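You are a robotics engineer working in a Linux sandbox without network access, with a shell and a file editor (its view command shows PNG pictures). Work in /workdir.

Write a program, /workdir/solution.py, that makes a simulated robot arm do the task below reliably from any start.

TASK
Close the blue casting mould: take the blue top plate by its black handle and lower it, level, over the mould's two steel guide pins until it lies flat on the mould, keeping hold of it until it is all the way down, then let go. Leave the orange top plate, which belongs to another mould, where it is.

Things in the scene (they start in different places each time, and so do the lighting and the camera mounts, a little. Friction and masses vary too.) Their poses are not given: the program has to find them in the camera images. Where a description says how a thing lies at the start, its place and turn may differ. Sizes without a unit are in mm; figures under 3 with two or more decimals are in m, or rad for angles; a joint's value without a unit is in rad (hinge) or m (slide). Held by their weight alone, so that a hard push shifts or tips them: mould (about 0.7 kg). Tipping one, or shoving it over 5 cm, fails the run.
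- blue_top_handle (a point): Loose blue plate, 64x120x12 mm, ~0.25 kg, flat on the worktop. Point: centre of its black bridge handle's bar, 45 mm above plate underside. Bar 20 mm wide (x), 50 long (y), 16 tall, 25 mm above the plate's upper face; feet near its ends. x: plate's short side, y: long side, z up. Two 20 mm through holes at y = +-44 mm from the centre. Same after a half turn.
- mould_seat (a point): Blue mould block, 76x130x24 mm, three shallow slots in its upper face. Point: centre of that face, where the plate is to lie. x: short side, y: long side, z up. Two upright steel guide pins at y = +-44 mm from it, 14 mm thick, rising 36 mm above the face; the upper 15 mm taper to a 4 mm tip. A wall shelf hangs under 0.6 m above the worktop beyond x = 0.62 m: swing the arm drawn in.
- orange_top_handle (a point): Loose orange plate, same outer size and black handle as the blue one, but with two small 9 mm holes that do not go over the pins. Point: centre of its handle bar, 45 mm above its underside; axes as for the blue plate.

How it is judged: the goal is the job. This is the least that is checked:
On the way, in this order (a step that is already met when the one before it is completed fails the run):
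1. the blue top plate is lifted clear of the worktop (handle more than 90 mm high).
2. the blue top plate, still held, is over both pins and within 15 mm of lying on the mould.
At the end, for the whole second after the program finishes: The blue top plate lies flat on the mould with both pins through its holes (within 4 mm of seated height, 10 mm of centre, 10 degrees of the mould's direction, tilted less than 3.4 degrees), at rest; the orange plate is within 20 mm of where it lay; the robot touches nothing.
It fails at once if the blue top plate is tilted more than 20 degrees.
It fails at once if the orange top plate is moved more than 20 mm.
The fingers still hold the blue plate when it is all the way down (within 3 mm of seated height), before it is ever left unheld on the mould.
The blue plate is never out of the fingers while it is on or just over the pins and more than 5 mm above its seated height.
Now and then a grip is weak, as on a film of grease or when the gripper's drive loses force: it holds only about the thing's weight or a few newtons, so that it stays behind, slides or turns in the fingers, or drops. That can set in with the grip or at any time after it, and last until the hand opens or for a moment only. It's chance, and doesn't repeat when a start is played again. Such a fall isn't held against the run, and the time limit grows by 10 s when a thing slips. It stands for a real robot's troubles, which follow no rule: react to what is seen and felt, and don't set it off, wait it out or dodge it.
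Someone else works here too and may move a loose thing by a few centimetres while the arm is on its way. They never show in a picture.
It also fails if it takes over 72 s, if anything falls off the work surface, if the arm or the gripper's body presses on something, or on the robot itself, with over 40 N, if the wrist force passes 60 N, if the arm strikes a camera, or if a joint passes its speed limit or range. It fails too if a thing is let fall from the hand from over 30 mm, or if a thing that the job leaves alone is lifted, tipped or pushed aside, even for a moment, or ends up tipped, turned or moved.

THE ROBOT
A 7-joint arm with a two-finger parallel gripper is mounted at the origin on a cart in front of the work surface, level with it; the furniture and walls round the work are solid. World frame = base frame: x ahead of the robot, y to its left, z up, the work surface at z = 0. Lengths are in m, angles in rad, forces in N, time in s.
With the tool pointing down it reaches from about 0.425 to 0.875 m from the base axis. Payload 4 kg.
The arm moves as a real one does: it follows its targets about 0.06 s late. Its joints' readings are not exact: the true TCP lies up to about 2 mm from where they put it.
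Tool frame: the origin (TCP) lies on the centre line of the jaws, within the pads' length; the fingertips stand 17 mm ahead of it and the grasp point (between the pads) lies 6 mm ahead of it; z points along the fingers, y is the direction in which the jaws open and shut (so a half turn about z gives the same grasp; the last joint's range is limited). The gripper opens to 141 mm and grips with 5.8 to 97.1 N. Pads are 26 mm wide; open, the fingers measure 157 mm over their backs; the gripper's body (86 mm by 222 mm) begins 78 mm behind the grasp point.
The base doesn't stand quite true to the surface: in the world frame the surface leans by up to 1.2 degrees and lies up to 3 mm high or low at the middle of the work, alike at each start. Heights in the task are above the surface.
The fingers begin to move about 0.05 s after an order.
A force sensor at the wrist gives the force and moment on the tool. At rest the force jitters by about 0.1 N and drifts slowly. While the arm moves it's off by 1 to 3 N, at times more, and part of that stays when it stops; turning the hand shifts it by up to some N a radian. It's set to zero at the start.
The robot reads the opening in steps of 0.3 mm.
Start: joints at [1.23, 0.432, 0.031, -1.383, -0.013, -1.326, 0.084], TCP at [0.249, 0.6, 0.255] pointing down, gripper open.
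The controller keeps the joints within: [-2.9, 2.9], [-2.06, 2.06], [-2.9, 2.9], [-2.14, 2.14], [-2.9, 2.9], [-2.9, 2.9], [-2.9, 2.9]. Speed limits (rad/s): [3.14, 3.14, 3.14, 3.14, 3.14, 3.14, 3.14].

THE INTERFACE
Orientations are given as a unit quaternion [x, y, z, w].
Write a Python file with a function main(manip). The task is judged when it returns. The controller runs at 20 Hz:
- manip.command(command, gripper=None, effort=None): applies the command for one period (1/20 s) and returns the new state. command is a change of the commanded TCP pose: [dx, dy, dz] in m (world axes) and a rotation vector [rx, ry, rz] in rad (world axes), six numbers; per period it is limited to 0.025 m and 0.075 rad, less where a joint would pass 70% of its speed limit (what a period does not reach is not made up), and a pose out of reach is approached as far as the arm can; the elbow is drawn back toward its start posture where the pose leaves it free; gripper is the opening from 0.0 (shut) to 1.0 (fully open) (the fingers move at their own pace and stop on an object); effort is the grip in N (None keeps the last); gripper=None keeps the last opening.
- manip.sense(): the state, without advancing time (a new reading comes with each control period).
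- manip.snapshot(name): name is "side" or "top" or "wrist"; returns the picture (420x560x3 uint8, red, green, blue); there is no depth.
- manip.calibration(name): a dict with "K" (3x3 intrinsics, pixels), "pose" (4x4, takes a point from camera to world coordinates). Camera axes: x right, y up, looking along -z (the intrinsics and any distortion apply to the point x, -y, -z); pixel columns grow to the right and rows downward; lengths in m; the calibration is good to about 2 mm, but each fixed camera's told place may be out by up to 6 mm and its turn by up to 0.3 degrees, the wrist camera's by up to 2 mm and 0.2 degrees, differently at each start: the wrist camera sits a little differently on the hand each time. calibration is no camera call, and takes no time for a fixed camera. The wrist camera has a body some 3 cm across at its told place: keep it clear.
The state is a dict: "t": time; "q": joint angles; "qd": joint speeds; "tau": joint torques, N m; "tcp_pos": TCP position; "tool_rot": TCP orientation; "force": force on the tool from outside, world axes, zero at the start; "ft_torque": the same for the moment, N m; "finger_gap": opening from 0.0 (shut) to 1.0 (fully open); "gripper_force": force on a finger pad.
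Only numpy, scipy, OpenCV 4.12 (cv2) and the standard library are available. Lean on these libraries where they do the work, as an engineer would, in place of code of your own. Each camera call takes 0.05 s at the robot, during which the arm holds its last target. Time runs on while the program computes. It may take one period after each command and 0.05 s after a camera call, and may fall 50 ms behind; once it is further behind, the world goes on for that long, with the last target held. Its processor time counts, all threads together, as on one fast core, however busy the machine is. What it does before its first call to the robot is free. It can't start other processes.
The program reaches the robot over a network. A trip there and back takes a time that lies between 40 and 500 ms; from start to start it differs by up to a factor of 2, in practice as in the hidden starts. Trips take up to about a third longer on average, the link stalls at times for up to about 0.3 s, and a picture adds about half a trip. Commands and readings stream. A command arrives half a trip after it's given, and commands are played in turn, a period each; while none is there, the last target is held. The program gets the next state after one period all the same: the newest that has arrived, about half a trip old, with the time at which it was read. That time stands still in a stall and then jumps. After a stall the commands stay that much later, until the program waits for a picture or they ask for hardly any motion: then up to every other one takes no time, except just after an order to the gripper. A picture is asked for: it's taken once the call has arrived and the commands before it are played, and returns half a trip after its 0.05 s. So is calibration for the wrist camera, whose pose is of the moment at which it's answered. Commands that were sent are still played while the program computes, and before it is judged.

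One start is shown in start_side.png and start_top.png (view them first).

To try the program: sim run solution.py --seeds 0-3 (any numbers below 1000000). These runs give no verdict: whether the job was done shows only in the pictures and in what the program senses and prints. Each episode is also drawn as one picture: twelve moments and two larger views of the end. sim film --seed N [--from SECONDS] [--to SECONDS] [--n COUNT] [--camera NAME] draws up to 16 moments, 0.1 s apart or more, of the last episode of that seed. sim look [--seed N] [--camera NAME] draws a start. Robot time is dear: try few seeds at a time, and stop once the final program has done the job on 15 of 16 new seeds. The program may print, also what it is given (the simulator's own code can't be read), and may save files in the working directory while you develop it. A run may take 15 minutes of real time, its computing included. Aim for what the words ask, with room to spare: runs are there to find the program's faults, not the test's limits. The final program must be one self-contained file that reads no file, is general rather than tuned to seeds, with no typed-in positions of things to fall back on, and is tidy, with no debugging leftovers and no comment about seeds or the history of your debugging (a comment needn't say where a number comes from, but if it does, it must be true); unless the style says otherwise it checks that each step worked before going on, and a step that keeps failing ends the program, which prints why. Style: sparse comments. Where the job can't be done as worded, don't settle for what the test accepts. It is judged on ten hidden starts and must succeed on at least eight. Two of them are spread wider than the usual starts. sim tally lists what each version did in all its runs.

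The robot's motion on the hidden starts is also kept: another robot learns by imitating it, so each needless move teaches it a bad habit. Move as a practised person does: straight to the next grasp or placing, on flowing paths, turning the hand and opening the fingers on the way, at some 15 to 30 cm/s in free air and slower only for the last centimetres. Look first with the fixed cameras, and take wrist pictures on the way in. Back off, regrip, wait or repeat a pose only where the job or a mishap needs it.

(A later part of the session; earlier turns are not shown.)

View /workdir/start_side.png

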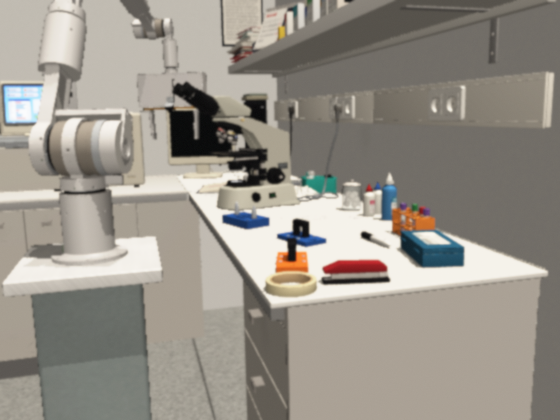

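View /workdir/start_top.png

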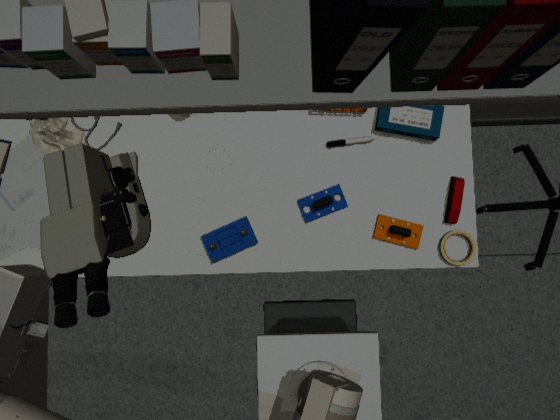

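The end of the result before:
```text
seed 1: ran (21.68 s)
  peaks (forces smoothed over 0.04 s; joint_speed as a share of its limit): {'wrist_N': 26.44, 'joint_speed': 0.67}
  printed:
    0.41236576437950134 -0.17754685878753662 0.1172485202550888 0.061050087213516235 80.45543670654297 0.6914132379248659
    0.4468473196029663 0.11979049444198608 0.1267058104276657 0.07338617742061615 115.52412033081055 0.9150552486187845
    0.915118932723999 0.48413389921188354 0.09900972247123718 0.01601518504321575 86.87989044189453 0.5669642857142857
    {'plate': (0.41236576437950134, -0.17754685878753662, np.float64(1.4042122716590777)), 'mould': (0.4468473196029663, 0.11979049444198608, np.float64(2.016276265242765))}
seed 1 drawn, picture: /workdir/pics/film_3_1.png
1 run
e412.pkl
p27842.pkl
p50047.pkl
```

```bash
cd /workdir; cat > an.py <<'E'
import numpy as np,pickle,cv2,sys
from scipy.spatial.transform import Rotation as Rot
np.set_printoptions(precision=4,suppress=True,linewidth=200)
log,pics=pickle.load(open(sys.argv[1],'rb'))
for n,im,c,s,s2,i in pics:
    if n=='wrist':
        R=Rot.from_quat(s2['tool_rot']).as_matrix();P=c['pose'];print(i,s['t'],s2['t'],R.T@(P[:3,3]-s2['tcp_pos']),Rot.from_matrix(R.T@P[:3,:3]).as_rotvec(),s['tcp_pos']-s2['tcp_pos'])
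for i,(s,p,q) in enumerate(log):
    if i%3==0 or i>len(log)-90:print(i,'%.2f'%s['t'],p,((s['tcp_pos']-p)*1000).round(1),(np.degrees((Rot.from_quat(s['tool_rot'])*Rot.from_quat(q).inv()).as_rotvec())).round(2),s['force'].round(1),s['ft_torque'].round(2),'%.1f %.1f'%(s['finger_gap']*141,s['gripper_force']),s['q'][[0,2,3,6]].round(2))
ims=[p[1][...,::-1] for p in pics[3:]];ims+=[ims[0]*0]*(12-len(ims))
cv2.imwrite('a.png',np.vstack([np.hstack(ims[i:i+3]) for i in(0,3,6,9)]))
E
python3 an.py d/e412.pkl
```

View /workdir/a.png

View /workdir/pics/film_3_1.png

```text
0 0.5833 0.85 [ 0.0723 -0.0233 -0.1792] [2.0985 2.0966 0.2449] [ 0. -0.  0.]
83 5.4 5.6 [ 0.0723 -0.0234 -0.1791] [2.0986 2.0966 0.2449] [-0.0006 -0.003   0.0008]
89 6.2667 6.4667 [ 0.0723 -0.0234 -0.1791] [2.0986 2.0966 0.2449] [ 0.0005  0.0004 -0.0002]
127 9.125 9.325 [ 0.0723 -0.0234 -0.1791] [2.0986 2.0966 0.2449] [ 0.0001 -0.0001 -0.    ]
163 11.9167 12.1083 [ 0.0723 -0.0234 -0.1791] [2.0986 2.0966 0.2449] [-0.0001  0.0004  0.    ]
173 12.9667 13.2083 [ 0.0723 -0.0233 -0.1791] [2.0986 2.0966 0.245 ] [0.0003 0.0001 0.    ]
186 14.6417 14.8417 [ 0.0723 -0.0234 -0.1791] [2.0986 2.0966 0.2449] [-0.0001  0.0002  0.    ]
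242 18.025 18.2417 [ 0.0723 -0.0234 -0.1791] [2.0986 2.0966 0.2449] [0. 0. 0.]
270 20.05 20.275 [ 0.0723 -0.0234 -0.1791] [2.0986 2.0966 0.245 ] [-0.0003 -0.     -0.0002]
0 0.90 [0.2449 0.6032 0.257 ] [ 0.9 -0.3 -1.7] [ 0.   -0.01 -0.01] [ 0.6 -0.2 -0. ] [-0.02 -0.07  0.01] 141.0 0.0 [ 1.23  0.03 -1.38  0.09]
3 1.04 [0.2407 0.6047 0.2661] [  5.1  -1.9 -10.8] [ 0.   -0.01 -0.1 ] [ 0.5 -0.4 -0. ] [-0.03 -0.07  0.  ] 141.0 0.0 [ 1.23  0.03 -1.38  0.09]
6 1.18 [0.2304 0.6071 0.2882] [ 15.5  -4.3 -30.7] [-0.02 -0.02 -0.29] [ 0.4 -0.2 -0.4] [-0.04 -0.08  0.  ] 135.1 0.0 [ 1.23  0.03 -1.38  0.09]
9 1.34 [0.2136 0.6058 0.322 ] [ 30.2  -3.4 -52.3] [-0.15 -0.06 -0.8 ] [ 1.5 -0.2 -0.3] [-0.02 -0.1   0.01] 113.8 0.0 [ 1.24  0.04 -1.36  0.09]
12 1.47 [0.1947 0.5938 0.3572] [ 44.2   8.7 -67.3] [-0.17 -0.15 -1.36] [ 2.7  0.2 -1.6] [-0.07 -0.21  0.  ] 96.1 0.0 [ 1.24  0.04 -1.33  0.11]
15 1.62 [0.178  0.5672 0.3845] [ 42.   35.5 -61.3] [-0.02 -0.12 -1.27] [ 0.6  2.2 -0.3] [ 0.06 -0.16  0.01] 75.1 0.0 [ 1.26  0.05 -1.29  0.13]
18 1.79 [0.1671 0.53   0.4   ] [ 27.9  59.  -37.1] [ 0.02 -0.14 -0.99] [-1.4  1.2 -0.1] [0.01 0.02 0.01] 70.6 0.0 [ 1.29  0.06 -1.28  0.15]
21 1.94 [0.162  0.489  0.4064] [ 16.8  73.9 -14.8] [ 0.38 -0.27 -0.95] [1.5 1.9 0.2] [0.04 0.03 0.01] 70.6 0.0 [ 1.31  0.05 -1.3   0.15]
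24 2.10 [0.1615 0.4471 0.4078] [ 7.2 75.2 -1.3] [ 0.39 -0.31 -1.09] [0.4 0.3 0.7] [-0.03 -0.03  0.  ] 70.6 0.0 [ 1.32  0.04 -1.37  0.14]
27 2.23 [0.1647 0.4054 0.4067] [ 0.2 79.4  4.8] [ 0.29 -0.31 -1.24] [ 2.4  0.5 -0.3] [-0.02 -0.04  0.01] 70.6 0.0 [ 1.32  0.02 -1.44  0.12]
30 2.40 [0.1717 0.3643 0.4027] [-6.9 73.8 10. ] [ 0.01 -0.27 -1.3 ] [ 0.8 -1.   0.9] [-0.04 -0.05 -0.01] 70.6 0.0 [ 1.32 -0.01 -1.53  0.09]
33 2.55 [0.1822 0.3245 0.3948] [-14.4  74.1  16.3] [ 0.24 -0.27 -1.2 ] [ 0.6  0.2 -0.5] [-0.04 -0.07 -0.01] 70.6 0.0 [ 1.32 -0.03 -1.6   0.04]
36 2.68 [0.1949 0.2862 0.3835] [-20.9  76.1  23.8] [ 0.3  -0.2  -1.27] [ 0.7 -1.   1.2] [-0.05 -0.04  0.  ] 70.6 0.0 [ 1.31 -0.06 -1.66 -0.  ]
39 2.84 [0.2089 0.2492 0.3697] [-22.1  70.4  28.8] [ 0.33 -0.19 -1.38] [ 0.8 -0.2  0.4] [-0.01 -0.03  0.  ] 70.6 0.0 [ 1.3  -0.11 -1.73 -0.07]
42 2.99 [0.2237 0.2132 0.3541] [-21.8  66.2  32.7] [ 0.29 -0.2  -1.78] [-0.  -0.5  0. ] [-0.05 -0.09 -0.01] 70.6 0.0 [ 1.27 -0.15 -1.79 -0.14]
45 3.14 [0.239  0.178  0.3373] [-23.3  64.7  35.5] [ 0.3  -0.21 -1.69] [ 0.6 -0.4  0.5] [-0.05 -0.07  0.  ] 70.6 0.0 [ 1.25 -0.19 -1.85 -0.22]
48 3.29 [0.2546 0.1434 0.3194] [-24.7  64.1  37.5] [ 0.3  -0.23 -1.42] [ 1.5  0.9 -0.8] [-0.03 -0.07  0.  ] 70.6 0.0 [ 1.23 -0.25 -1.9  -0.3 ]
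51 3.43 [0.2705 0.1093 0.3008] [-26.1  65.4  40. ] [ 0.32 -0.26 -1.35] [ 1.2 -0.5  0.9] [-0.04 -0.07  0.01] 70.6 0.0 [ 1.21 -0.3  -1.94 -0.39]
54 3.59 [0.2864 0.0757 0.2816] [-25.3  62.6  40.2] [ 0.31 -0.29 -1.29] [ 0.6 -0.1 -1.3] [-0.03 -0.07 -0.  ] 70.6 0.0 [ 1.18 -0.38 -1.98 -0.48]
57 3.73 [0.3025 0.0423 0.2619] [-26.1  63.8  42.5] [ 0.41 -0.36 -1.27] [ 0.9  0.4 -0.2] [-0.02 -0.05  0.  ] 70.6 0.0 [ 1.17 -0.45 -2.01 -0.58]
60 3.90 [0.3186 0.0093 0.2418] [-24.6  58.6  42.5] [ 0.7  -0.5  -1.18] [ 0.4 -0.8 -0.8] [-0.12 -0.12  0.06] 70.6 0.0 [ 1.16 -0.56 -2.03 -0.7 ]
63 4.04 [ 0.3348 -0.0235  0.2213] [-27.1  60.3  45. ] [ 0.61 -0.35 -1.58] [0.5 0.9 0.1] [-0.03 -0.05  0.  ] 70.6 0.0 [ 1.15 -0.65 -2.05 -0.8 ]
66 4.17 [ 0.3511 -0.0561  0.2005] [-28.3  64.6  47.6] [ 0.52 -0.45 -1.15] [0.8 0.5 1. ] [ 0.04 -0.05  0.  ] 70.6 0.0 [ 1.15 -0.77 -2.05 -0.93]
69 4.34 [ 0.3673 -0.0885  0.1794] [-29.1  60.8  43.4] [ 0.57 -0.17 -0.74] [ 1.2 -0.2  0.7] [ 0.01 -0.07  0.  ] 70.6 0.0 [ 1.14 -0.94 -2.04 -1.15]
72 4.48 [ 0.3836 -0.1207  0.1582] [-30.4  63.3  44.7] [ 0.12  0.04 -0.67] [ 1.   4.  -1.5] [ 0.36 -0.09 -0.01] 70.6 0.0 [ 1.   -1.01 -2.01 -1.44]
75 4.63 [ 0.398  -0.1493  0.1391] [-26.8  60.1  43.4] [-0.02 -0.25 -0.33] [ 2.7 -0.4  0.1] [-0.09 -0.06 -0.01] 70.6 0.0 [ 0.78 -0.96 -1.99 -1.67]
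78 4.79 [ 0.4071 -0.1671  0.1271] [-19.3  44.1  33.3] [ 0.02 -0.17 -0.19] [ 0.  -0.7  0.5] [-0.05 -0.06 -0.  ] 70.6 0.0 [ 0.58 -0.89 -1.97 -1.84]
81 4.94 [ 0.411  -0.1749  0.1218] [-8.4 21.3 20.1] [-0.11 -0.35 -0.3 ] [ 1.7 -0.4  0.2] [-0.05 -0.16  0.01] 70.6 0.0 [ 0.43 -0.82 -1.94 -1.95]
84 5.68 [ 0.4124 -0.1775  0.12  ] [ 4.5 -0.2  0.7] [-0.08 -0.06  0.08] [ 0.7 -0.3 -0.1] [-0.05 -0.08  0.01] 70.6 0.0 [ 0.3  -0.75 -1.92 -2.02]
87 5.84 [ 0.4124 -0.1775  0.12  ] [ 4.9 -0.2  0.6] [-0.12 -0.09  0.07] [ 0.8 -0.5  0.3] [-0.05 -0.05  0.  ] 70.6 0.0 [ 0.3  -0.75 -1.92 -2.02]
90 6.92 [ 0.4124 -0.1775  0.1172] [ 3.6 -2.6  3.2] [-0.15 -0.08 -0.28] [0.9 0.1 0.1] [-0.03 -0.08 -0.  ] 70.6 0.0 [ 0.28 -0.73 -1.92 -2.01]
93 7.08 [ 0.4124 -0.1775  0.104 ] [ 3.6 -2.6 16.3] [-0.15 -0.08 -0.28] [ 0.8 -0.   0.8] [-0.02 -0.08 -0.  ] 70.6 0.0 [ 0.28 -0.73 -1.92 -2.01]
96 7.23 [ 0.4124 -0.1775  0.0894] [ 4.  -2.7 27.3] [-0.15 -0.22 -0.29] [ 0.9 -0.2  0.2] [ 0.01 -0.09  0.  ] 70.6 0.0 [ 0.27 -0.71 -1.93 -2.01]
99 7.39 [ 0.4124 -0.1775  0.0748] [ 3.8 -2.7 27.8] [-0.15 -0.24 -0.25] [ 0.5 -0.7 -0. ] [-0.01 -0.08  0.01] 70.6 0.0 [ 0.25 -0.69 -1.94 -2.02]
102 7.53 [ 0.4124 -0.1775  0.0601] [ 3.7 -2.6 27.9] [-0.15 -0.16 -0.26] [ 0.7 -0.4 -0.3] [-0.02 -0.08  0.01] 70.6 0.0 [ 0.23 -0.67 -1.96 -2.03]
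105 7.68 [ 0.4124 -0.1775  0.0497] [ 3.6 -2.5 23.2] [-0.15 -0.11 -0.27] [ 0.8 -1.2  0.5] [-0.02 -0.09  0.01] 70.6 0.0 [ 0.21 -0.65 -1.97 -2.04]
108 7.80 [ 0.4124 -0.1775  0.049 ] [ 3.6 -2.5 12.4] [-0.15 -0.09 -0.27] [ 0.2 -0.4  1.2] [-0.03 -0.09  0.01] 70.6 0.0 [ 0.2  -0.63 -1.98 -2.06]
111 7.98 [ 0.4124 -0.1775  0.049 ] [ 3.2 -2.4  0.3] [-0.14 -0.02 -0.28] [ 0.7 -0.3 -0.3] [-0.03 -0.08  0.01] 70.6 0.0 [ 0.18 -0.61 -1.99 -2.07]
114 8.14 [ 0.4124 -0.1775  0.049 ] [ 3.4 -2.5  0.1] [-0.15 -0.05 -0.28] [0.9 0.  0.4] [-0.02 -0.08  0.  ] 57.3 0.0 [ 0.18 -0.61 -1.99 -2.07]
117 8.28 [ 0.4124 -0.1775  0.049 ] [ 3.4 -2.6  0.1] [-0.15 -0.05 -0.28] [ 0.5 -0.1  0.1] [-0.03 -0.09  0.01] 38.8 0.0 [ 0.18 -0.61 -1.99 -2.07]
120 8.43 [ 0.4124 -0.1775  0.049 ] [ 4.8 -3.5  0.1] [-0.31 -0.28 -0.27] [ 2.  -0.1 -0.4] [ 0.05 -0.26  0.  ] 19.9 20.0 [ 0.18 -0.61 -1.99 -2.07]
123 8.58 [ 0.4124 -0.1775  0.049 ] [ 4.6 -3.5  0.1] [-0.3  -0.26 -0.24] [ 1.3 -0.4 -0.8] [-0.11 -0.14  0.02] 19.9 20.0 [ 0.18 -0.61 -1.99 -2.07]
126 8.72 [ 0.4124 -0.1775  0.049 ] [ 4.1 -3.   0.1] [-0.23 -0.17 -0.23] [ 1.3 -0.3 -0.8] [-0.15 -0.18  0.01] 19.9 20.0 [ 0.18 -0.61 -1.99 -2.07]
129 9.86 [ 0.4124 -0.1775  0.0556] [ 3.5 -2.5 -6.5] [-0.14 -0.06 -0.98] [ 1.3 -0.3  0.2] [-0.25 -0.3   0.02] 19.9 20.0 [ 0.18 -0.61 -1.99 -2.07]
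132 10.01 [ 0.4125 -0.177   0.0752] [  3.   -2.5 -26. ] [-0.09  0.01 -2.85] [ 1.8 -1.  -0.4] [-0.36 -0.31  0.  ] 19.9 20.0 [ 0.18 -0.61 -1.99 -2.07]
135 10.12 [ 0.4144 -0.1666  0.1055] [ -2.  -10.2 -52.4] [ 0.2   0.47 -5.16] [ 1.3 -0.  -4.3] [-0.01 -0.1  -0.  ] 19.9 20.0 [ 0.19 -0.62 -1.99 -2.07]
138 10.31 [ 0.4211 -0.1302  0.1219] [ -6.7 -47.5 -42. ] [-0.02  0.15 -6.26] [ 2.3 -1.2 -3.6] [-0.02 -0.12  0.  ] 19.9 20.0 [ 0.21 -0.64 -1.97 -2.07]
141 10.44 [ 0.4286 -0.0898  0.1268] [-12.5 -82.1 -19.8] [-0.33 -0.08 -8.49] [-0.7 -4.2  0.3] [-0.44  0.13 -0.  ] 19.9 20.0 [ 0.25 -0.66 -1.95 -2.05]
144 10.59 [ 0.4361 -0.0492  0.1287] [-12.1 -85.   -5.2] [-0.12 -0.14 -9.36] [ 1.7 -0.7 -2.6] [-0.05 -0.06 -0.  ] 19.9 20.0 [ 0.35 -0.65 -1.95 -1.99]
147 10.76 [ 0.4437 -0.0085  0.1295] [ -9.3 -78.6  -0.3] [-0.08 -0.23 -8.79] [ 0.1  0.6 -3.8] [-0.03 -0.08 -0.01] 19.9 20.0 [ 0.44 -0.63 -1.96 -1.94]
150 10.92 [0.4512 0.0321 0.1299] [ -9.4 -76.4   0.7] [-0.08 -0.19 -8.32] [ 1.9  0.6 -1.9] [ 0.01 -0.11 -0.01] 19.9 20.0 [ 0.51 -0.6  -1.96 -1.91]
153 11.03 [0.4587 0.0726 0.13  ] [-13.5 -87.8  -0.1] [-0.09 -0.02 -8.85] [-0.4 -0.8 -2.8] [ 0.   -0.06 -0.  ] 19.9 20.0 [ 0.56 -0.57 -1.95 -1.89]
156 11.21 [0.4646 0.1048 0.13  ] [-11.  -70.3   1.3] [ 0.02 -0.03 -6.77] [ 0.8  0.5 -1.5] [ 0.   -0.05 -0.02] 19.9 20.0 [ 0.62 -0.53 -1.94 -1.85]
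159 11.36 [0.4682 0.1239 0.13  ] [ -6.1 -52.6   1.7] [ 0.01 -0.17 -5.23] [ 1.7  0.6 -2.7] [-0.02 -0.09 -0.01] 19.9 20.0 [ 0.66 -0.49 -1.92 -1.83]
162 11.50 [0.4694 0.1306 0.13  ] [  0.1 -25.8   1.1] [ 0.09 -0.42 -2.7 ] [ 1.6  1.6 -3.3] [ 0.22 -0.17  0.  ] 19.9 20.0 [ 0.69 -0.45 -1.9  -1.81]
165 12.26 [0.4694 0.1306 0.13  ] [ 3.5 -2.8  0.3] [-0.1  -0.15 -0.26] [ 1.   0.5 -2.9] [ 0.01 -0.06 -0.  ] 19.9 20.0 [ 0.7  -0.41 -1.88 -1.8 ]
168 12.40 [0.4694 0.1306 0.13  ] [ 3.5 -2.7  0.2] [-0.09 -0.12 -0.3 ] [ 1.1  0.1 -2.4] [ 0.03 -0.04 -0.01] 19.9 20.0 [ 0.7  -0.41 -1.88 -1.8 ]
171 12.53 [0.4694 0.1306 0.13  ] [ 3.9 -2.4 -0.5] [-0.16 -0.04 -0.28] [ 0.9  0.2 -3.1] [ 0.01 -0.07 -0.  ] 19.9 20.0 [ 0.69 -0.4  -1.88 -1.79]
174 13.68 [0.4672 0.1295 0.129 ] [ 5.8 -1.5  1.3] [-0.07 -0.15 -0.28] [ 1.2  0.4 -3.1] [ 0.01 -0.06 -0.  ] 19.9 20.0 [ 0.67 -0.37 -1.88 -1.78]
177 13.83 [0.4558 0.124  0.124 ] [17.3  4.   6.4] [-0.08 -0.16 -0.27] [ 1.5  0.1 -2.9] [ 0.02 -0.08  0.  ] 19.9 20.0 [ 0.67 -0.37 -1.88 -1.78]
180 13.97 [0.4474 0.1201 0.1202] [22.5  6.7  8.6] [-0.06 -0.21 -0.24] [ 1.6  1.  -2.7] [ 0.07 -0.15  0.01] 19.9 20.0 [ 0.67 -0.37 -1.9  -1.78]
181 14.04 [0.4468 0.1198 0.12  ] [17.6  4.3  6.5] [-0.06 -0.19 -0.24] [ 2.   0.5 -2. ] [ 0.08 -0.14 -0.  ] 19.9 20.0 [ 0.67 -0.37 -1.91 -1.78]
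182 14.08 [0.4468 0.1198 0.12  ] [13.6  2.2  4.8] [-0.06 -0.16 -0.29] [ 1.7  0.5 -3. ] [ 0.04 -0.05 -0.  ] 19.9 20.0 [ 0.67 -0.37 -1.92 -1.78]
183 14.13 [0.4468 0.1198 0.12  ] [ 8.4 -0.5  3. ] [-0.12  0.04 -0.33] [ 1.1 -0.6 -4.7] [-0.09 -0.13 -0.01] 19.9 20.0 [ 0.67 -0.37 -1.94 -1.78]
184 14.18 [0.4468 0.1198 0.12  ] [ 5.5 -1.6  2. ] [-0.16  0.25 -0.43] [ 0.5 -0.1 -3.8] [-0.08  0.06 -0.  ] 19.9 20.0 [ 0.67 -0.37 -1.94 -1.78]
185 14.23 [0.4468 0.1198 0.12  ] [ 4.8 -2.2  1.1] [-0.08 -0.03 -0.45] [ 1.   0.7 -2.5] [ 0.08 -0.08 -0.01] 19.9 20.0 [ 0.67 -0.37 -1.95 -1.78]
186 14.90 [0.4468 0.1198 0.1185] [ 3.5 -2.4  1.8] [-0.08 -0.14 -0.27] [ 1.   0.5 -3.1] [ 0.01 -0.06 -0.01] 19.9 20.0 [ 0.66 -0.36 -1.96 -1.78]
187 14.94 [0.4468 0.1198 0.117 ] [ 3.5 -2.4  3.3] [-0.08 -0.15 -0.28] [ 0.9  0.5 -3.1] [ 0.01 -0.06 -0.01] 19.9 20.0 [ 0.66 -0.36 -1.96 -1.78]
188 15.00 [0.4468 0.1198 0.1155] [ 3.5 -2.4  4.8] [-0.08 -0.14 -0.28] [ 1.1  0.3 -3.1] [ 0.01 -0.06 -0.  ] 19.9 20.0 [ 0.66 -0.36 -1.96 -1.78]
189 15.05 [0.4468 0.1198 0.114 ] [ 3.6 -2.5  6.3] [-0.08 -0.15 -0.29] [ 0.9  0.7 -3.1] [ 0.01 -0.07 -0.01] 19.9 20.0 [ 0.66 -0.36 -1.96 -1.78]
190 15.11 [0.4468 0.1198 0.1125] [ 3.6 -2.5  7.8] [-0.07 -0.15 -0.29] [ 1.   0.2 -2.6] [ 0.01 -0.05 -0.  ] 19.9 20.0 [ 0.66 -0.36 -1.96 -1.78]
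191 15.13 [0.4468 0.1198 0.111 ] [ 3.7 -2.5  9.1] [-0.06 -0.19 -0.29] [ 1.   0.3 -2.5] [ 0.01 -0.04 -0.  ] 19.9 20.0 [ 0.66 -0.36 -1.96 -1.78]
192 15.20 [0.4468 0.1198 0.1095] [ 4.  -2.5  9.7] [-0.01 -0.3  -0.27] [ 1.   0.2 -3.1] [ 0.03 -0.05  0.  ] 19.9 20.0 [ 0.66 -0.36 -1.96 -1.78]
193 15.26 [0.4468 0.1198 0.108 ] [ 4.2 -2.7  9.8] [-0.02 -0.35 -0.24] [ 1.2  0.6 -3.1] [ 0.   -0.07 -0.  ] 19.9 20.0 [ 0.66 -0.36 -1.96 -1.78]
194 15.30 [0.4468 0.1198 0.1065] [ 4.2 -2.8 10. ] [-0.03 -0.35 -0.22] [ 0.7  0.6 -3.2] [-0.01 -0.06 -0.01] 19.9 20.0 [ 0.66 -0.36 -1.96 -1.78]
195 15.36 [0.4468 0.1198 0.105 ] [ 4.1 -2.7  9.5] [-0.03 -0.32 -0.23] [ 1.3  0.1 -2.9] [ 0.02 -0.05 -0.02] 19.9 20.0 [ 0.66 -0.36 -1.96 -1.78]
196 15.40 [0.4468 0.1198 0.1035] [ 4.  -2.7  9.6] [-0.04 -0.29 -0.24] [ 1.6  0.4 -3.4] [ 0.02 -0.08 -0.  ] 19.9 20.0 [ 0.66 -0.35 -1.96 -1.78]
197 15.45 [0.4468 0.1198 0.102 ] [ 3.8 -2.6  9.7] [-0.04 -0.25 -0.24] [ 0.7  0.1 -2.4] [ 0.02 -0.03 -0.  ] 19.9 20.0 [ 0.66 -0.35 -1.97 -1.78]
198 15.48 [0.4468 0.1198 0.1005] [ 3.8 -2.6 10.1] [-0.05 -0.25 -0.24] [ 1.2  0.  -2.7] [ 0.02 -0.07 -0.  ] 19.9 20.0 [ 0.66 -0.35 -1.97 -1.78]
199 15.53 [0.4468 0.1198 0.099 ] [ 3.8 -2.6  9.8] [-0.06 -0.22 -0.25] [ 0.9  0.6 -3. ] [ 0.01 -0.06 -0.01] 19.9 20.0 [ 0.65 -0.35 -1.97 -1.78]
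200 15.53 [0.4468 0.1198 0.0975] [ 3.8 -2.6 11.3] [-0.06 -0.22 -0.25] [ 0.9  0.6 -3. ] [ 0.01 -0.06 -0.01] 19.9 20.0 [ 0.65 -0.35 -1.97 -1.78]
201 15.66 [0.4468 0.1198 0.096 ] [ 3.7 -2.5  8.7] [-0.07 -0.18 -0.26] [ 0.9  0.7 -3.1] [ 0.01 -0.06  0.  ] 19.9 20.0 [ 0.65 -0.35 -1.97 -1.78]
202 15.70 [0.4468 0.1198 0.0945] [ 3.6 -2.5  8.8] [-0.08 -0.17 -0.26] [ 1.  -0.1 -3.6] [ 0.02 -0.07  0.  ] 19.9 20.0 [ 0.65 -0.35 -1.97 -1.78]
203 15.73 [0.4468 0.1198 0.093 ] [ 3.6 -2.6  9.5] [-0.08 -0.16 -0.27] [ 1.3  0.7 -4.3] [ 0.01 -0.07 -0.01] 19.9 20.0 [ 0.65 -0.35 -1.97 -1.79]
204 15.78 [0.4468 0.1198 0.0915] [ 3.5 -2.5 10.3] [-0.08 -0.15 -0.26] [ 0.9  0.6 -2.7] [ 0.02 -0.02 -0.01] 19.9 20.0 [ 0.65 -0.35 -1.98 -1.79]
205 15.82 [0.4468 0.1198 0.09  ] [ 3.8 -2.5 10.5] [-0.07 -0.18 -0.26] [ 1.2  0.6 -3.3] [ 0.01 -0.07 -0.  ] 19.9 20.0 [ 0.65 -0.35 -1.98 -1.79]
206 15.87 [0.4468 0.1198 0.0885] [ 3.9 -2.5 10.7] [-0.07 -0.19 -0.26] [ 1.  -0.  -2.9] [ 0.03 -0.07  0.  ] 19.9 20.0 [ 0.65 -0.35 -1.98 -1.79]
207 15.95 [0.4468 0.1198 0.087 ] [ 3.7 -2.5  9.6] [-0.07 -0.17 -0.26] [ 1.1  0.1 -2.8] [ 0.02 -0.05 -0.  ] 19.9 20.0 [ 0.65 -0.34 -1.98 -1.79]
208 15.99 [0.4468 0.1198 0.0855] [ 3.7 -2.5  9.8] [-0.08 -0.16 -0.27] [ 1.1  0.  -3. ] [ 0.01 -0.06 -0.  ] 19.9 20.0 [ 0.65 -0.34 -1.98 -1.79]
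209 16.05 [0.4468 0.1198 0.084 ] [ 3.7 -2.5  9.6] [-0.08 -0.16 -0.27] [ 1.   0.3 -3.2] [ 0.01 -0.07 -0.01] 19.9 20.0 [ 0.64 -0.34 -1.98 -1.79]
210 16.10 [0.4468 0.1198 0.0825] [ 3.6 -2.5  9.6] [-0.08 -0.16 -0.27] [ 0.9  0.1 -3. ] [ 0.01 -0.06  0.  ] 19.9 20.0 [ 0.64 -0.34 -1.98 -1.79]
211 16.15 [0.4468 0.1198 0.081 ] [ 3.6 -2.5  9.6] [-0.08 -0.16 -0.27] [ 1.2  0.5 -2.9] [ 0.01 -0.05 -0.01] 19.9 20.0 [ 0.64 -0.34 -1.99 -1.79]
212 16.20 [0.4468 0.1198 0.0806] [ 3.6 -2.5  8.5] [-0.08 -0.16 -0.27] [ 0.5  0.5 -2.9] [ 0.02 -0.06 -0.01] 19.9 20.0 [ 0.64 -0.34 -1.99 -1.79]
213 16.25 [0.4468 0.1198 0.0802] [ 3.6 -2.5  7.4] [-0.08 -0.15 -0.27] [ 1.   0.5 -3.2] [ 0.01 -0.06 -0.02] 19.9 20.0 [ 0.64 -0.34 -1.99 -1.79]
214 16.28 [0.4468 0.1198 0.0798] [ 3.6 -2.5  6.8] [-0.08 -0.15 -0.27] [ 1.1  0.4 -3.3] [ 0.01 -0.06 -0.  ] 19.9 20.0 [ 0.64 -0.34 -1.99 -1.8 ]
215 16.35 [0.4468 0.1198 0.0794] [ 3.6 -2.5  5.2] [-0.08 -0.15 -0.27] [ 0.8  0.2 -2.9] [ 0.01 -0.06 -0.  ] 19.9 20.0 [ 0.64 -0.34 -1.99 -1.8 ]
216 16.38 [0.4468 0.1198 0.079 ] [ 3.6 -2.5  4.6] [-0.08 -0.15 -0.27] [ 1.3  0.4 -2.9] [ 0.01 -0.07  0.  ] 19.9 20.0 [ 0.64 -0.34 -1.99 -1.8 ]
217 16.43 [0.4468 0.1198 0.0786] [ 3.6 -2.5  3.7] [-0.08 -0.15 -0.27] [ 1.3  0.1 -3. ] [ 0.02 -0.06 -0.01] 19.9 20.0 [ 0.64 -0.34 -1.99 -1.8 ]
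218 16.49 [0.4468 0.1198 0.0782] [ 3.5 -2.5  2.7] [-0.08 -0.13 -0.27] [ 0.7  0.5 -3.3] [ 0.01 -0.04 -0.01] 19.9 20.0 [ 0.64 -0.34 -1.99 -1.8 ]
219 16.53 [0.4468 0.1198 0.0778] [ 3.4 -2.5  2.8] [-0.09 -0.12 -0.27] [ 0.9  0.6 -3.1] [ 0.02 -0.05 -0.01] 19.9 20.0 [ 0.64 -0.34 -1.99 -1.8 ]
220 16.58 [0.4468 0.1198 0.0774] [ 3.4 -2.5  2.9] [-0.08 -0.13 -0.27] [ 1.   0.3 -3.1] [ 0.01 -0.07  0.  ] 19.9 20.0 [ 0.64 -0.34 -2.   -1.8 ]
221 16.65 [0.4468 0.1198 0.077 ] [ 3.6 -2.5  2.8] [-0.08 -0.14 -0.27] [ 1.2  0.4 -2.8] [ 0.02 -0.08 -0.  ] 19.9 20.0 [ 0.64 -0.34 -2.   -1.8 ]
222 16.69 [0.4468 0.1198 0.0766] [ 3.6 -2.5  2.9] [-0.08 -0.15 -0.27] [ 1.2  0.2 -2.6] [ 0.01 -0.06 -0.01] 19.9 20.0 [ 0.64 -0.34 -2.   -1.8 ]
223 16.74 [0.4468 0.1198 0.0762] [ 3.6 -2.5  2.9] [-0.07 -0.15 -0.27] [ 1.2  0.6 -2.7] [ 0.01 -0.06  0.  ] 19.9 20.0 [ 0.64 -0.34 -2.   -1.8 ]
224 16.81 [0.4468 0.1198 0.0758] [ 3.6 -2.5  2.8] [-0.07 -0.15 -0.27] [ 1.   0.6 -2.9] [ 0.01 -0.05 -0.  ] 19.9 20.0 [ 0.64 -0.34 -2.   -1.8 ]
225 16.84 [0.4468 0.1198 0.0754] [ 3.6 -2.5  2.9] [-0.07 -0.15 -0.27] [ 1.2  0.3 -3.2] [ 0.01 -0.06 -0.  ] 19.9 20.0 [ 0.64 -0.34 -2.   -1.8 ]
226 16.89 [0.4468 0.1198 0.075 ] [ 3.6 -2.5  2.9] [-0.07 -0.15 -0.27] [ 1.4  0.5 -2.9] [ 0.02 -0.06  0.  ] 19.9 20.0 [ 0.64 -0.33 -2.   -1.8 ]
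227 16.94 [0.4468 0.1198 0.0746] [ 3.6 -2.5  2.9] [-0.07 -0.15 -0.27] [ 1.1  0.3 -2.6] [ 0.01 -0.07 -0.  ] 19.9 20.0 [ 0.64 -0.33 -2.   -1.8 ]
228 16.98 [0.4468 0.1198 0.0742] [ 3.6 -2.5  3. ] [-0.07 -0.15 -0.27] [ 1.   0.2 -2.7] [ 0.01 -0.06 -0.01] 19.9 20.0 [ 0.64 -0.33 -2.   -1.8 ]
229 17.05 [0.4468 0.1198 0.0738] [ 3.6 -2.5  3. ] [-0.07 -0.15 -0.26] [0.2 0.2 1. ] [ 0.02  0.04 -0.01] 19.9 20.0 [ 0.64 -0.33 -2.   -1.8 ]
230 17.10 [0.4468 0.1198 0.0734] [ 3.9 -2.5  3.3] [-0.07 -0.18 -0.26] [-0.1  0.4  4.2] [ 0.05  0.06 -0.  ] 19.9 20.0 [ 0.63 -0.33 -2.   -1.8 ]
231 17.15 [0.4468 0.1198 0.073 ] [ 4.2 -2.5  3.7] [-0.06 -0.22 -0.26] [-0.4  0.3  7.3] [0.07 0.13 0.01] 19.9 20.0 [ 0.63 -0.33 -2.   -1.8 ]
232 17.19 [0.4468 0.1198 0.073 ] [ 4.4 -2.5  3.6] [-0.05 -0.25 -0.26] [-0.8  0.4  8.6] [ 0.05  0.11 -0.  ] 19.9 20.0 [ 0.63 -0.33 -2.   -1.8 ]
233 17.23 [0.4468 0.1198 0.073 ] [ 4.5 -2.6  3.5] [-0.05 -0.24 -0.26] [-1.6 -0.  11.4] [ 0.03  0.33 -0.01] 19.9 20.0 [ 0.63 -0.33 -2.   -1.8 ]
234 17.31 [0.4468 0.1198 0.073 ] [ 4.5 -2.6  3.4] [-0.05 -0.22 -0.26] [-3.2  0.3 16.7] [ 0.02  0.7  -0.01] 19.9 20.0 [ 0.63 -0.33 -2.   -1.8 ]
235 17.35 [0.4468 0.1198 0.073 ] [ 4.5 -2.6  3.4] [-0.05 -0.22 -0.26] [-3.8  0.3 19.3] [ 0.04  0.82 -0.02] 19.9 20.0 [ 0.63 -0.33 -2.   -1.8 ]
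236 17.39 [0.4468 0.1198 0.073 ] [ 4.5 -2.6  3.3] [-0.04 -0.21 -0.26] [-4.4  0.2 23. ] [ 0.03  1.01 -0.02] 19.9 20.0 [ 0.63 -0.33 -2.   -1.8 ]
237 17.45 [0.4468 0.1198 0.073 ] [ 4.5 -2.6  3.3] [-0.04 -0.2  -0.26] [-5.5  0.7 26.5] [ 0.01  1.25 -0.02] 19.9 20.0 [ 0.63 -0.33 -2.   -1.8 ]
238 17.50 [0.4468 0.1198 0.073 ] [ 4.5 -2.6  3.3] [-0.04 -0.2  -0.26] [-5.2  0.5 25.9] [-0.    1.23 -0.02] 19.9 20.0 [ 0.63 -0.33 -2.   -1.8 ]
239 17.53 [0.4468 0.1198 0.073 ] [ 4.5 -2.6  3.3] [-0.04 -0.2  -0.26] [-5.   0.3 25.6] [ 0.    1.2  -0.01] 19.9 20.0 [ 0.63 -0.33 -2.   -1.8 ]
240 17.60 [0.4468 0.1198 0.073 ] [ 4.5 -2.6  3.3] [-0.04 -0.2  -0.26] [-5.1  0.3 26.1] [ 0.    1.23 -0.01] 19.9 20.0 [ 0.63 -0.33 -2.   -1.8 ]
241 17.65 [0.4468 0.1198 0.073 ] [ 4.5 -2.6  3.3] [-0.04 -0.2  -0.26] [-5.3  0.3 25.8] [ 0.01  1.21 -0.02] 19.9 20.0 [ 0.63 -0.33 -2.   -1.8 ]
242 18.28 [0.4468 0.1198 0.073 ] [ 4.5 -2.6  3.3] [-0.04 -0.2  -0.26] [-5.2  0.3 26.3] [ 0.01  1.21 -0.02] 19.9 20.0 [ 0.63 -0.33 -2.   -1.8 ]
243 18.33 [0.4468 0.1198 0.073 ] [ 4.5 -2.6  3.3] [-0.04 -0.2  -0.26] [-5.2  0.4 25.7] [ 0.    1.23 -0.02] 19.9 20.0 [ 0.63 -0.33 -2.   -1.8 ]
244 18.38 [0.4468 0.1198 0.073 ] [ 4.5 -2.6  3.3] [-0.04 -0.2  -0.26] [-5.3  0.8 26. ] [ 0.01  1.22 -0.02] 19.9 20.0 [ 0.63 -0.33 -2.   -1.8 ]
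245 18.43 [0.4468 0.1198 0.073 ] [ 4.5 -2.6  3.3] [-0.04 -0.2  -0.26] [-5.4  0.3 25.7] [ 0.    1.21 -0.02] 19.9 20.0 [ 0.63 -0.33 -2.   -1.8 ]
246 18.49 [0.4468 0.1198 0.073 ] [ 4.5 -2.6  3.3] [-0.04 -0.2  -0.26] [-5.3  0.5 26. ] [ 0.01  1.21 -0.02] 19.9 20.0 [ 0.63 -0.33 -2.   -1.8 ]
247 18.52 [0.4468 0.1198 0.073 ] [ 4.5 -2.6  3.2] [-0.03 -0.22 -0.26] [-3.8 -1.1  9.1] [-0.3   0.78 -0.02] 20.2 1.5 [ 0.63 -0.33 -2.   -1.8 ]
248 18.59 [0.4468 0.1198 0.073 ] [ 5.4 -2.2  1.2] [ 0.   -0.43 -0.29] [ 1.2  0.6 -0.9] [-0.02 -0.09 -0.  ] 25.8 0.0 [ 0.63 -0.33 -2.   -1.8 ]
249 18.65 [0.4468 0.1198 0.073 ] [ 5.2 -2.1  0.9] [-0.01 -0.4  -0.27] [ 1.3  0.5 -0.1] [-0.01 -0.09 -0.01] 33.2 0.0 [ 0.63 -0.33 -2.   -1.8 ]
250 18.68 [0.4468 0.1198 0.073 ] [ 5.  -2.2  0.7] [-0.03 -0.37 -0.27] [1.3 0.2 0.1] [-0.02 -0.06  0.01] 37.7 0.0 [ 0.63 -0.33 -2.   -1.8 ]
251 18.73 [0.4468 0.1198 0.073 ] [ 4.7 -2.3  0.5] [-0.04 -0.33 -0.27] [ 1.2 -0.1  0.1] [-0.03 -0.06 -0.  ] 44.6 0.0 [ 0.63 -0.33 -2.   -1.8 ]
252 18.80 [0.4468 0.1198 0.073 ] [ 4.6 -2.4  0.4] [-0.05 -0.3  -0.26] [ 1.1  0.1 -0.1] [-0.03 -0.06 -0.01] 52.9 0.0 [ 0.63 -0.33 -2.   -1.81]
253 18.84 [0.4468 0.1198 0.073 ] [ 4.5 -2.4  0.3] [-0.06 -0.3  -0.26] [1.1 0.5 0. ] [-0.02 -0.07 -0.01] 54.8 0.0 [ 0.63 -0.33 -2.   -1.81]
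254 18.90 [0.4468 0.1198 0.073 ] [ 4.5 -2.4  0.3] [-0.06 -0.3  -0.27] [1.3 0.1 0.3] [-0.03 -0.07  0.  ] 55.9 0.0 [ 0.63 -0.33 -2.   -1.81]
255 18.94 [0.4468 0.1198 0.073 ] [ 4.4 -2.3  0.3] [-0.05 -0.28 -0.27] [1.2 0.1 0.2] [-0.02 -0.08 -0.01] 56.2 0.0 [ 0.63 -0.33 -2.   -1.81]
256 18.98 [0.4468 0.1198 0.073 ] [ 4.3 -2.4  0.3] [-0.05 -0.25 -0.28] [ 0.9  0.3 -0.1] [-0.02 -0.06 -0.  ] 56.2 0.0 [ 0.63 -0.33 -2.   -1.81]
257 19.04 [0.4468 0.1198 0.0737] [ 4.1 -2.4 -0.4] [-0.06 -0.23 -0.28] [ 1.2  0.1 -0. ] [-0.02 -0.08 -0.01] 56.5 0.0 [ 0.63 -0.33 -2.   -1.81]
258 19.09 [0.4468 0.1198 0.0757] [ 4.  -2.4 -2.4] [-0.06 -0.21 -0.28] [1.1 0.1 0.1] [-0.02 -0.07 -0.01] 56.5 0.0 [ 0.63 -0.33 -2.   -1.81]
259 19.13 [0.4468 0.1198 0.0791] [ 3.9 -2.4 -5.8] [-0.07 -0.2  -0.28] [1.3 0.2 0.1] [-0.03 -0.07 -0.  ] 56.5 0.0 [ 0.63 -0.33 -2.   -1.81]
260 19.19 [0.4468 0.1198 0.0838] [  3.9  -2.5 -10.5] [-0.07 -0.19 -0.28] [1.2 0.3 0.1] [-0.03 -0.08 -0.01] 56.5 0.0 [ 0.63 -0.33 -2.   -1.81]
261 19.24 [0.4468 0.1198 0.0899] [  3.8  -2.5 -16.6] [-0.07 -0.18 -0.28] [1.3 0.6 0.1] [-0.02 -0.07 -0.  ] 56.5 0.0 [ 0.63 -0.33 -2.   -1.81]
262 19.28 [0.4468 0.1198 0.0973] [  3.7  -2.5 -24. ] [-0.07 -0.16 -0.28] [ 1.3  0.3 -0.1] [-0.01 -0.08 -0.  ] 56.5 0.0 [ 0.63 -0.33 -2.   -1.81]
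263 19.34 [0.4468 0.1198 0.1057] [  3.1  -2.6 -32.4] [-0.1  -0.06 -0.28] [ 1.1  0.4 -0.2] [-0.02 -0.09  0.  ] 56.5 0.0 [ 0.63 -0.33 -2.   -1.81]
264 19.38 [0.4468 0.1198 0.1131] [  1.9  -2.7 -39.4] [-0.12  0.11 -0.31] [ 1.9  0.5 -1.4] [ 0.02 -0.13  0.  ] 56.5 0.0 [ 0.63 -0.33 -2.   -1.8 ]
265 19.45 [0.4468 0.1198 0.1192] [ -0.9  -3.1 -41.5] [-0.21  0.52 -0.3 ] [ 1.  -0.3 -0.9] [-0.02 -0.06 -0.  ] 56.5 0.0 [ 0.64 -0.33 -2.   -1.8 ]
266 19.49 [0.4468 0.1198 0.1239] [ -1.4  -3.1 -41.7] [-0.24  0.58 -0.27] [ 0.1  0.  -1. ] [-0.05  0.02 -0.01] 56.5 0.0 [ 0.64 -0.34 -1.99 -1.8 ]
267 19.54 [0.4468 0.1198 0.1273] [ -0.3  -2.8 -38.1] [-0.21  0.44 -0.25] [ 0.9 -0.8 -0.8] [-0.01 -0.08  0.  ] 56.5 0.0 [ 0.64 -0.34 -1.99 -1.79]
268 19.59 [0.4468 0.1198 0.1293] [  1.   -2.6 -31.9] [-0.16  0.25 -0.25] [ 0.9 -0.3 -0.5] [-0.03 -0.1  -0.01] 56.5 0.0 [ 0.65 -0.34 -1.98 -1.79]
269 19.63 [0.4468 0.1198 0.13  ] [  2.   -2.3 -26. ] [-0.11  0.09 -0.24] [ 0.8 -0.1  1.2] [-0.01 -0.08  0.01] 56.5 0.0 [ 0.65 -0.35 -1.97 -1.78]
```

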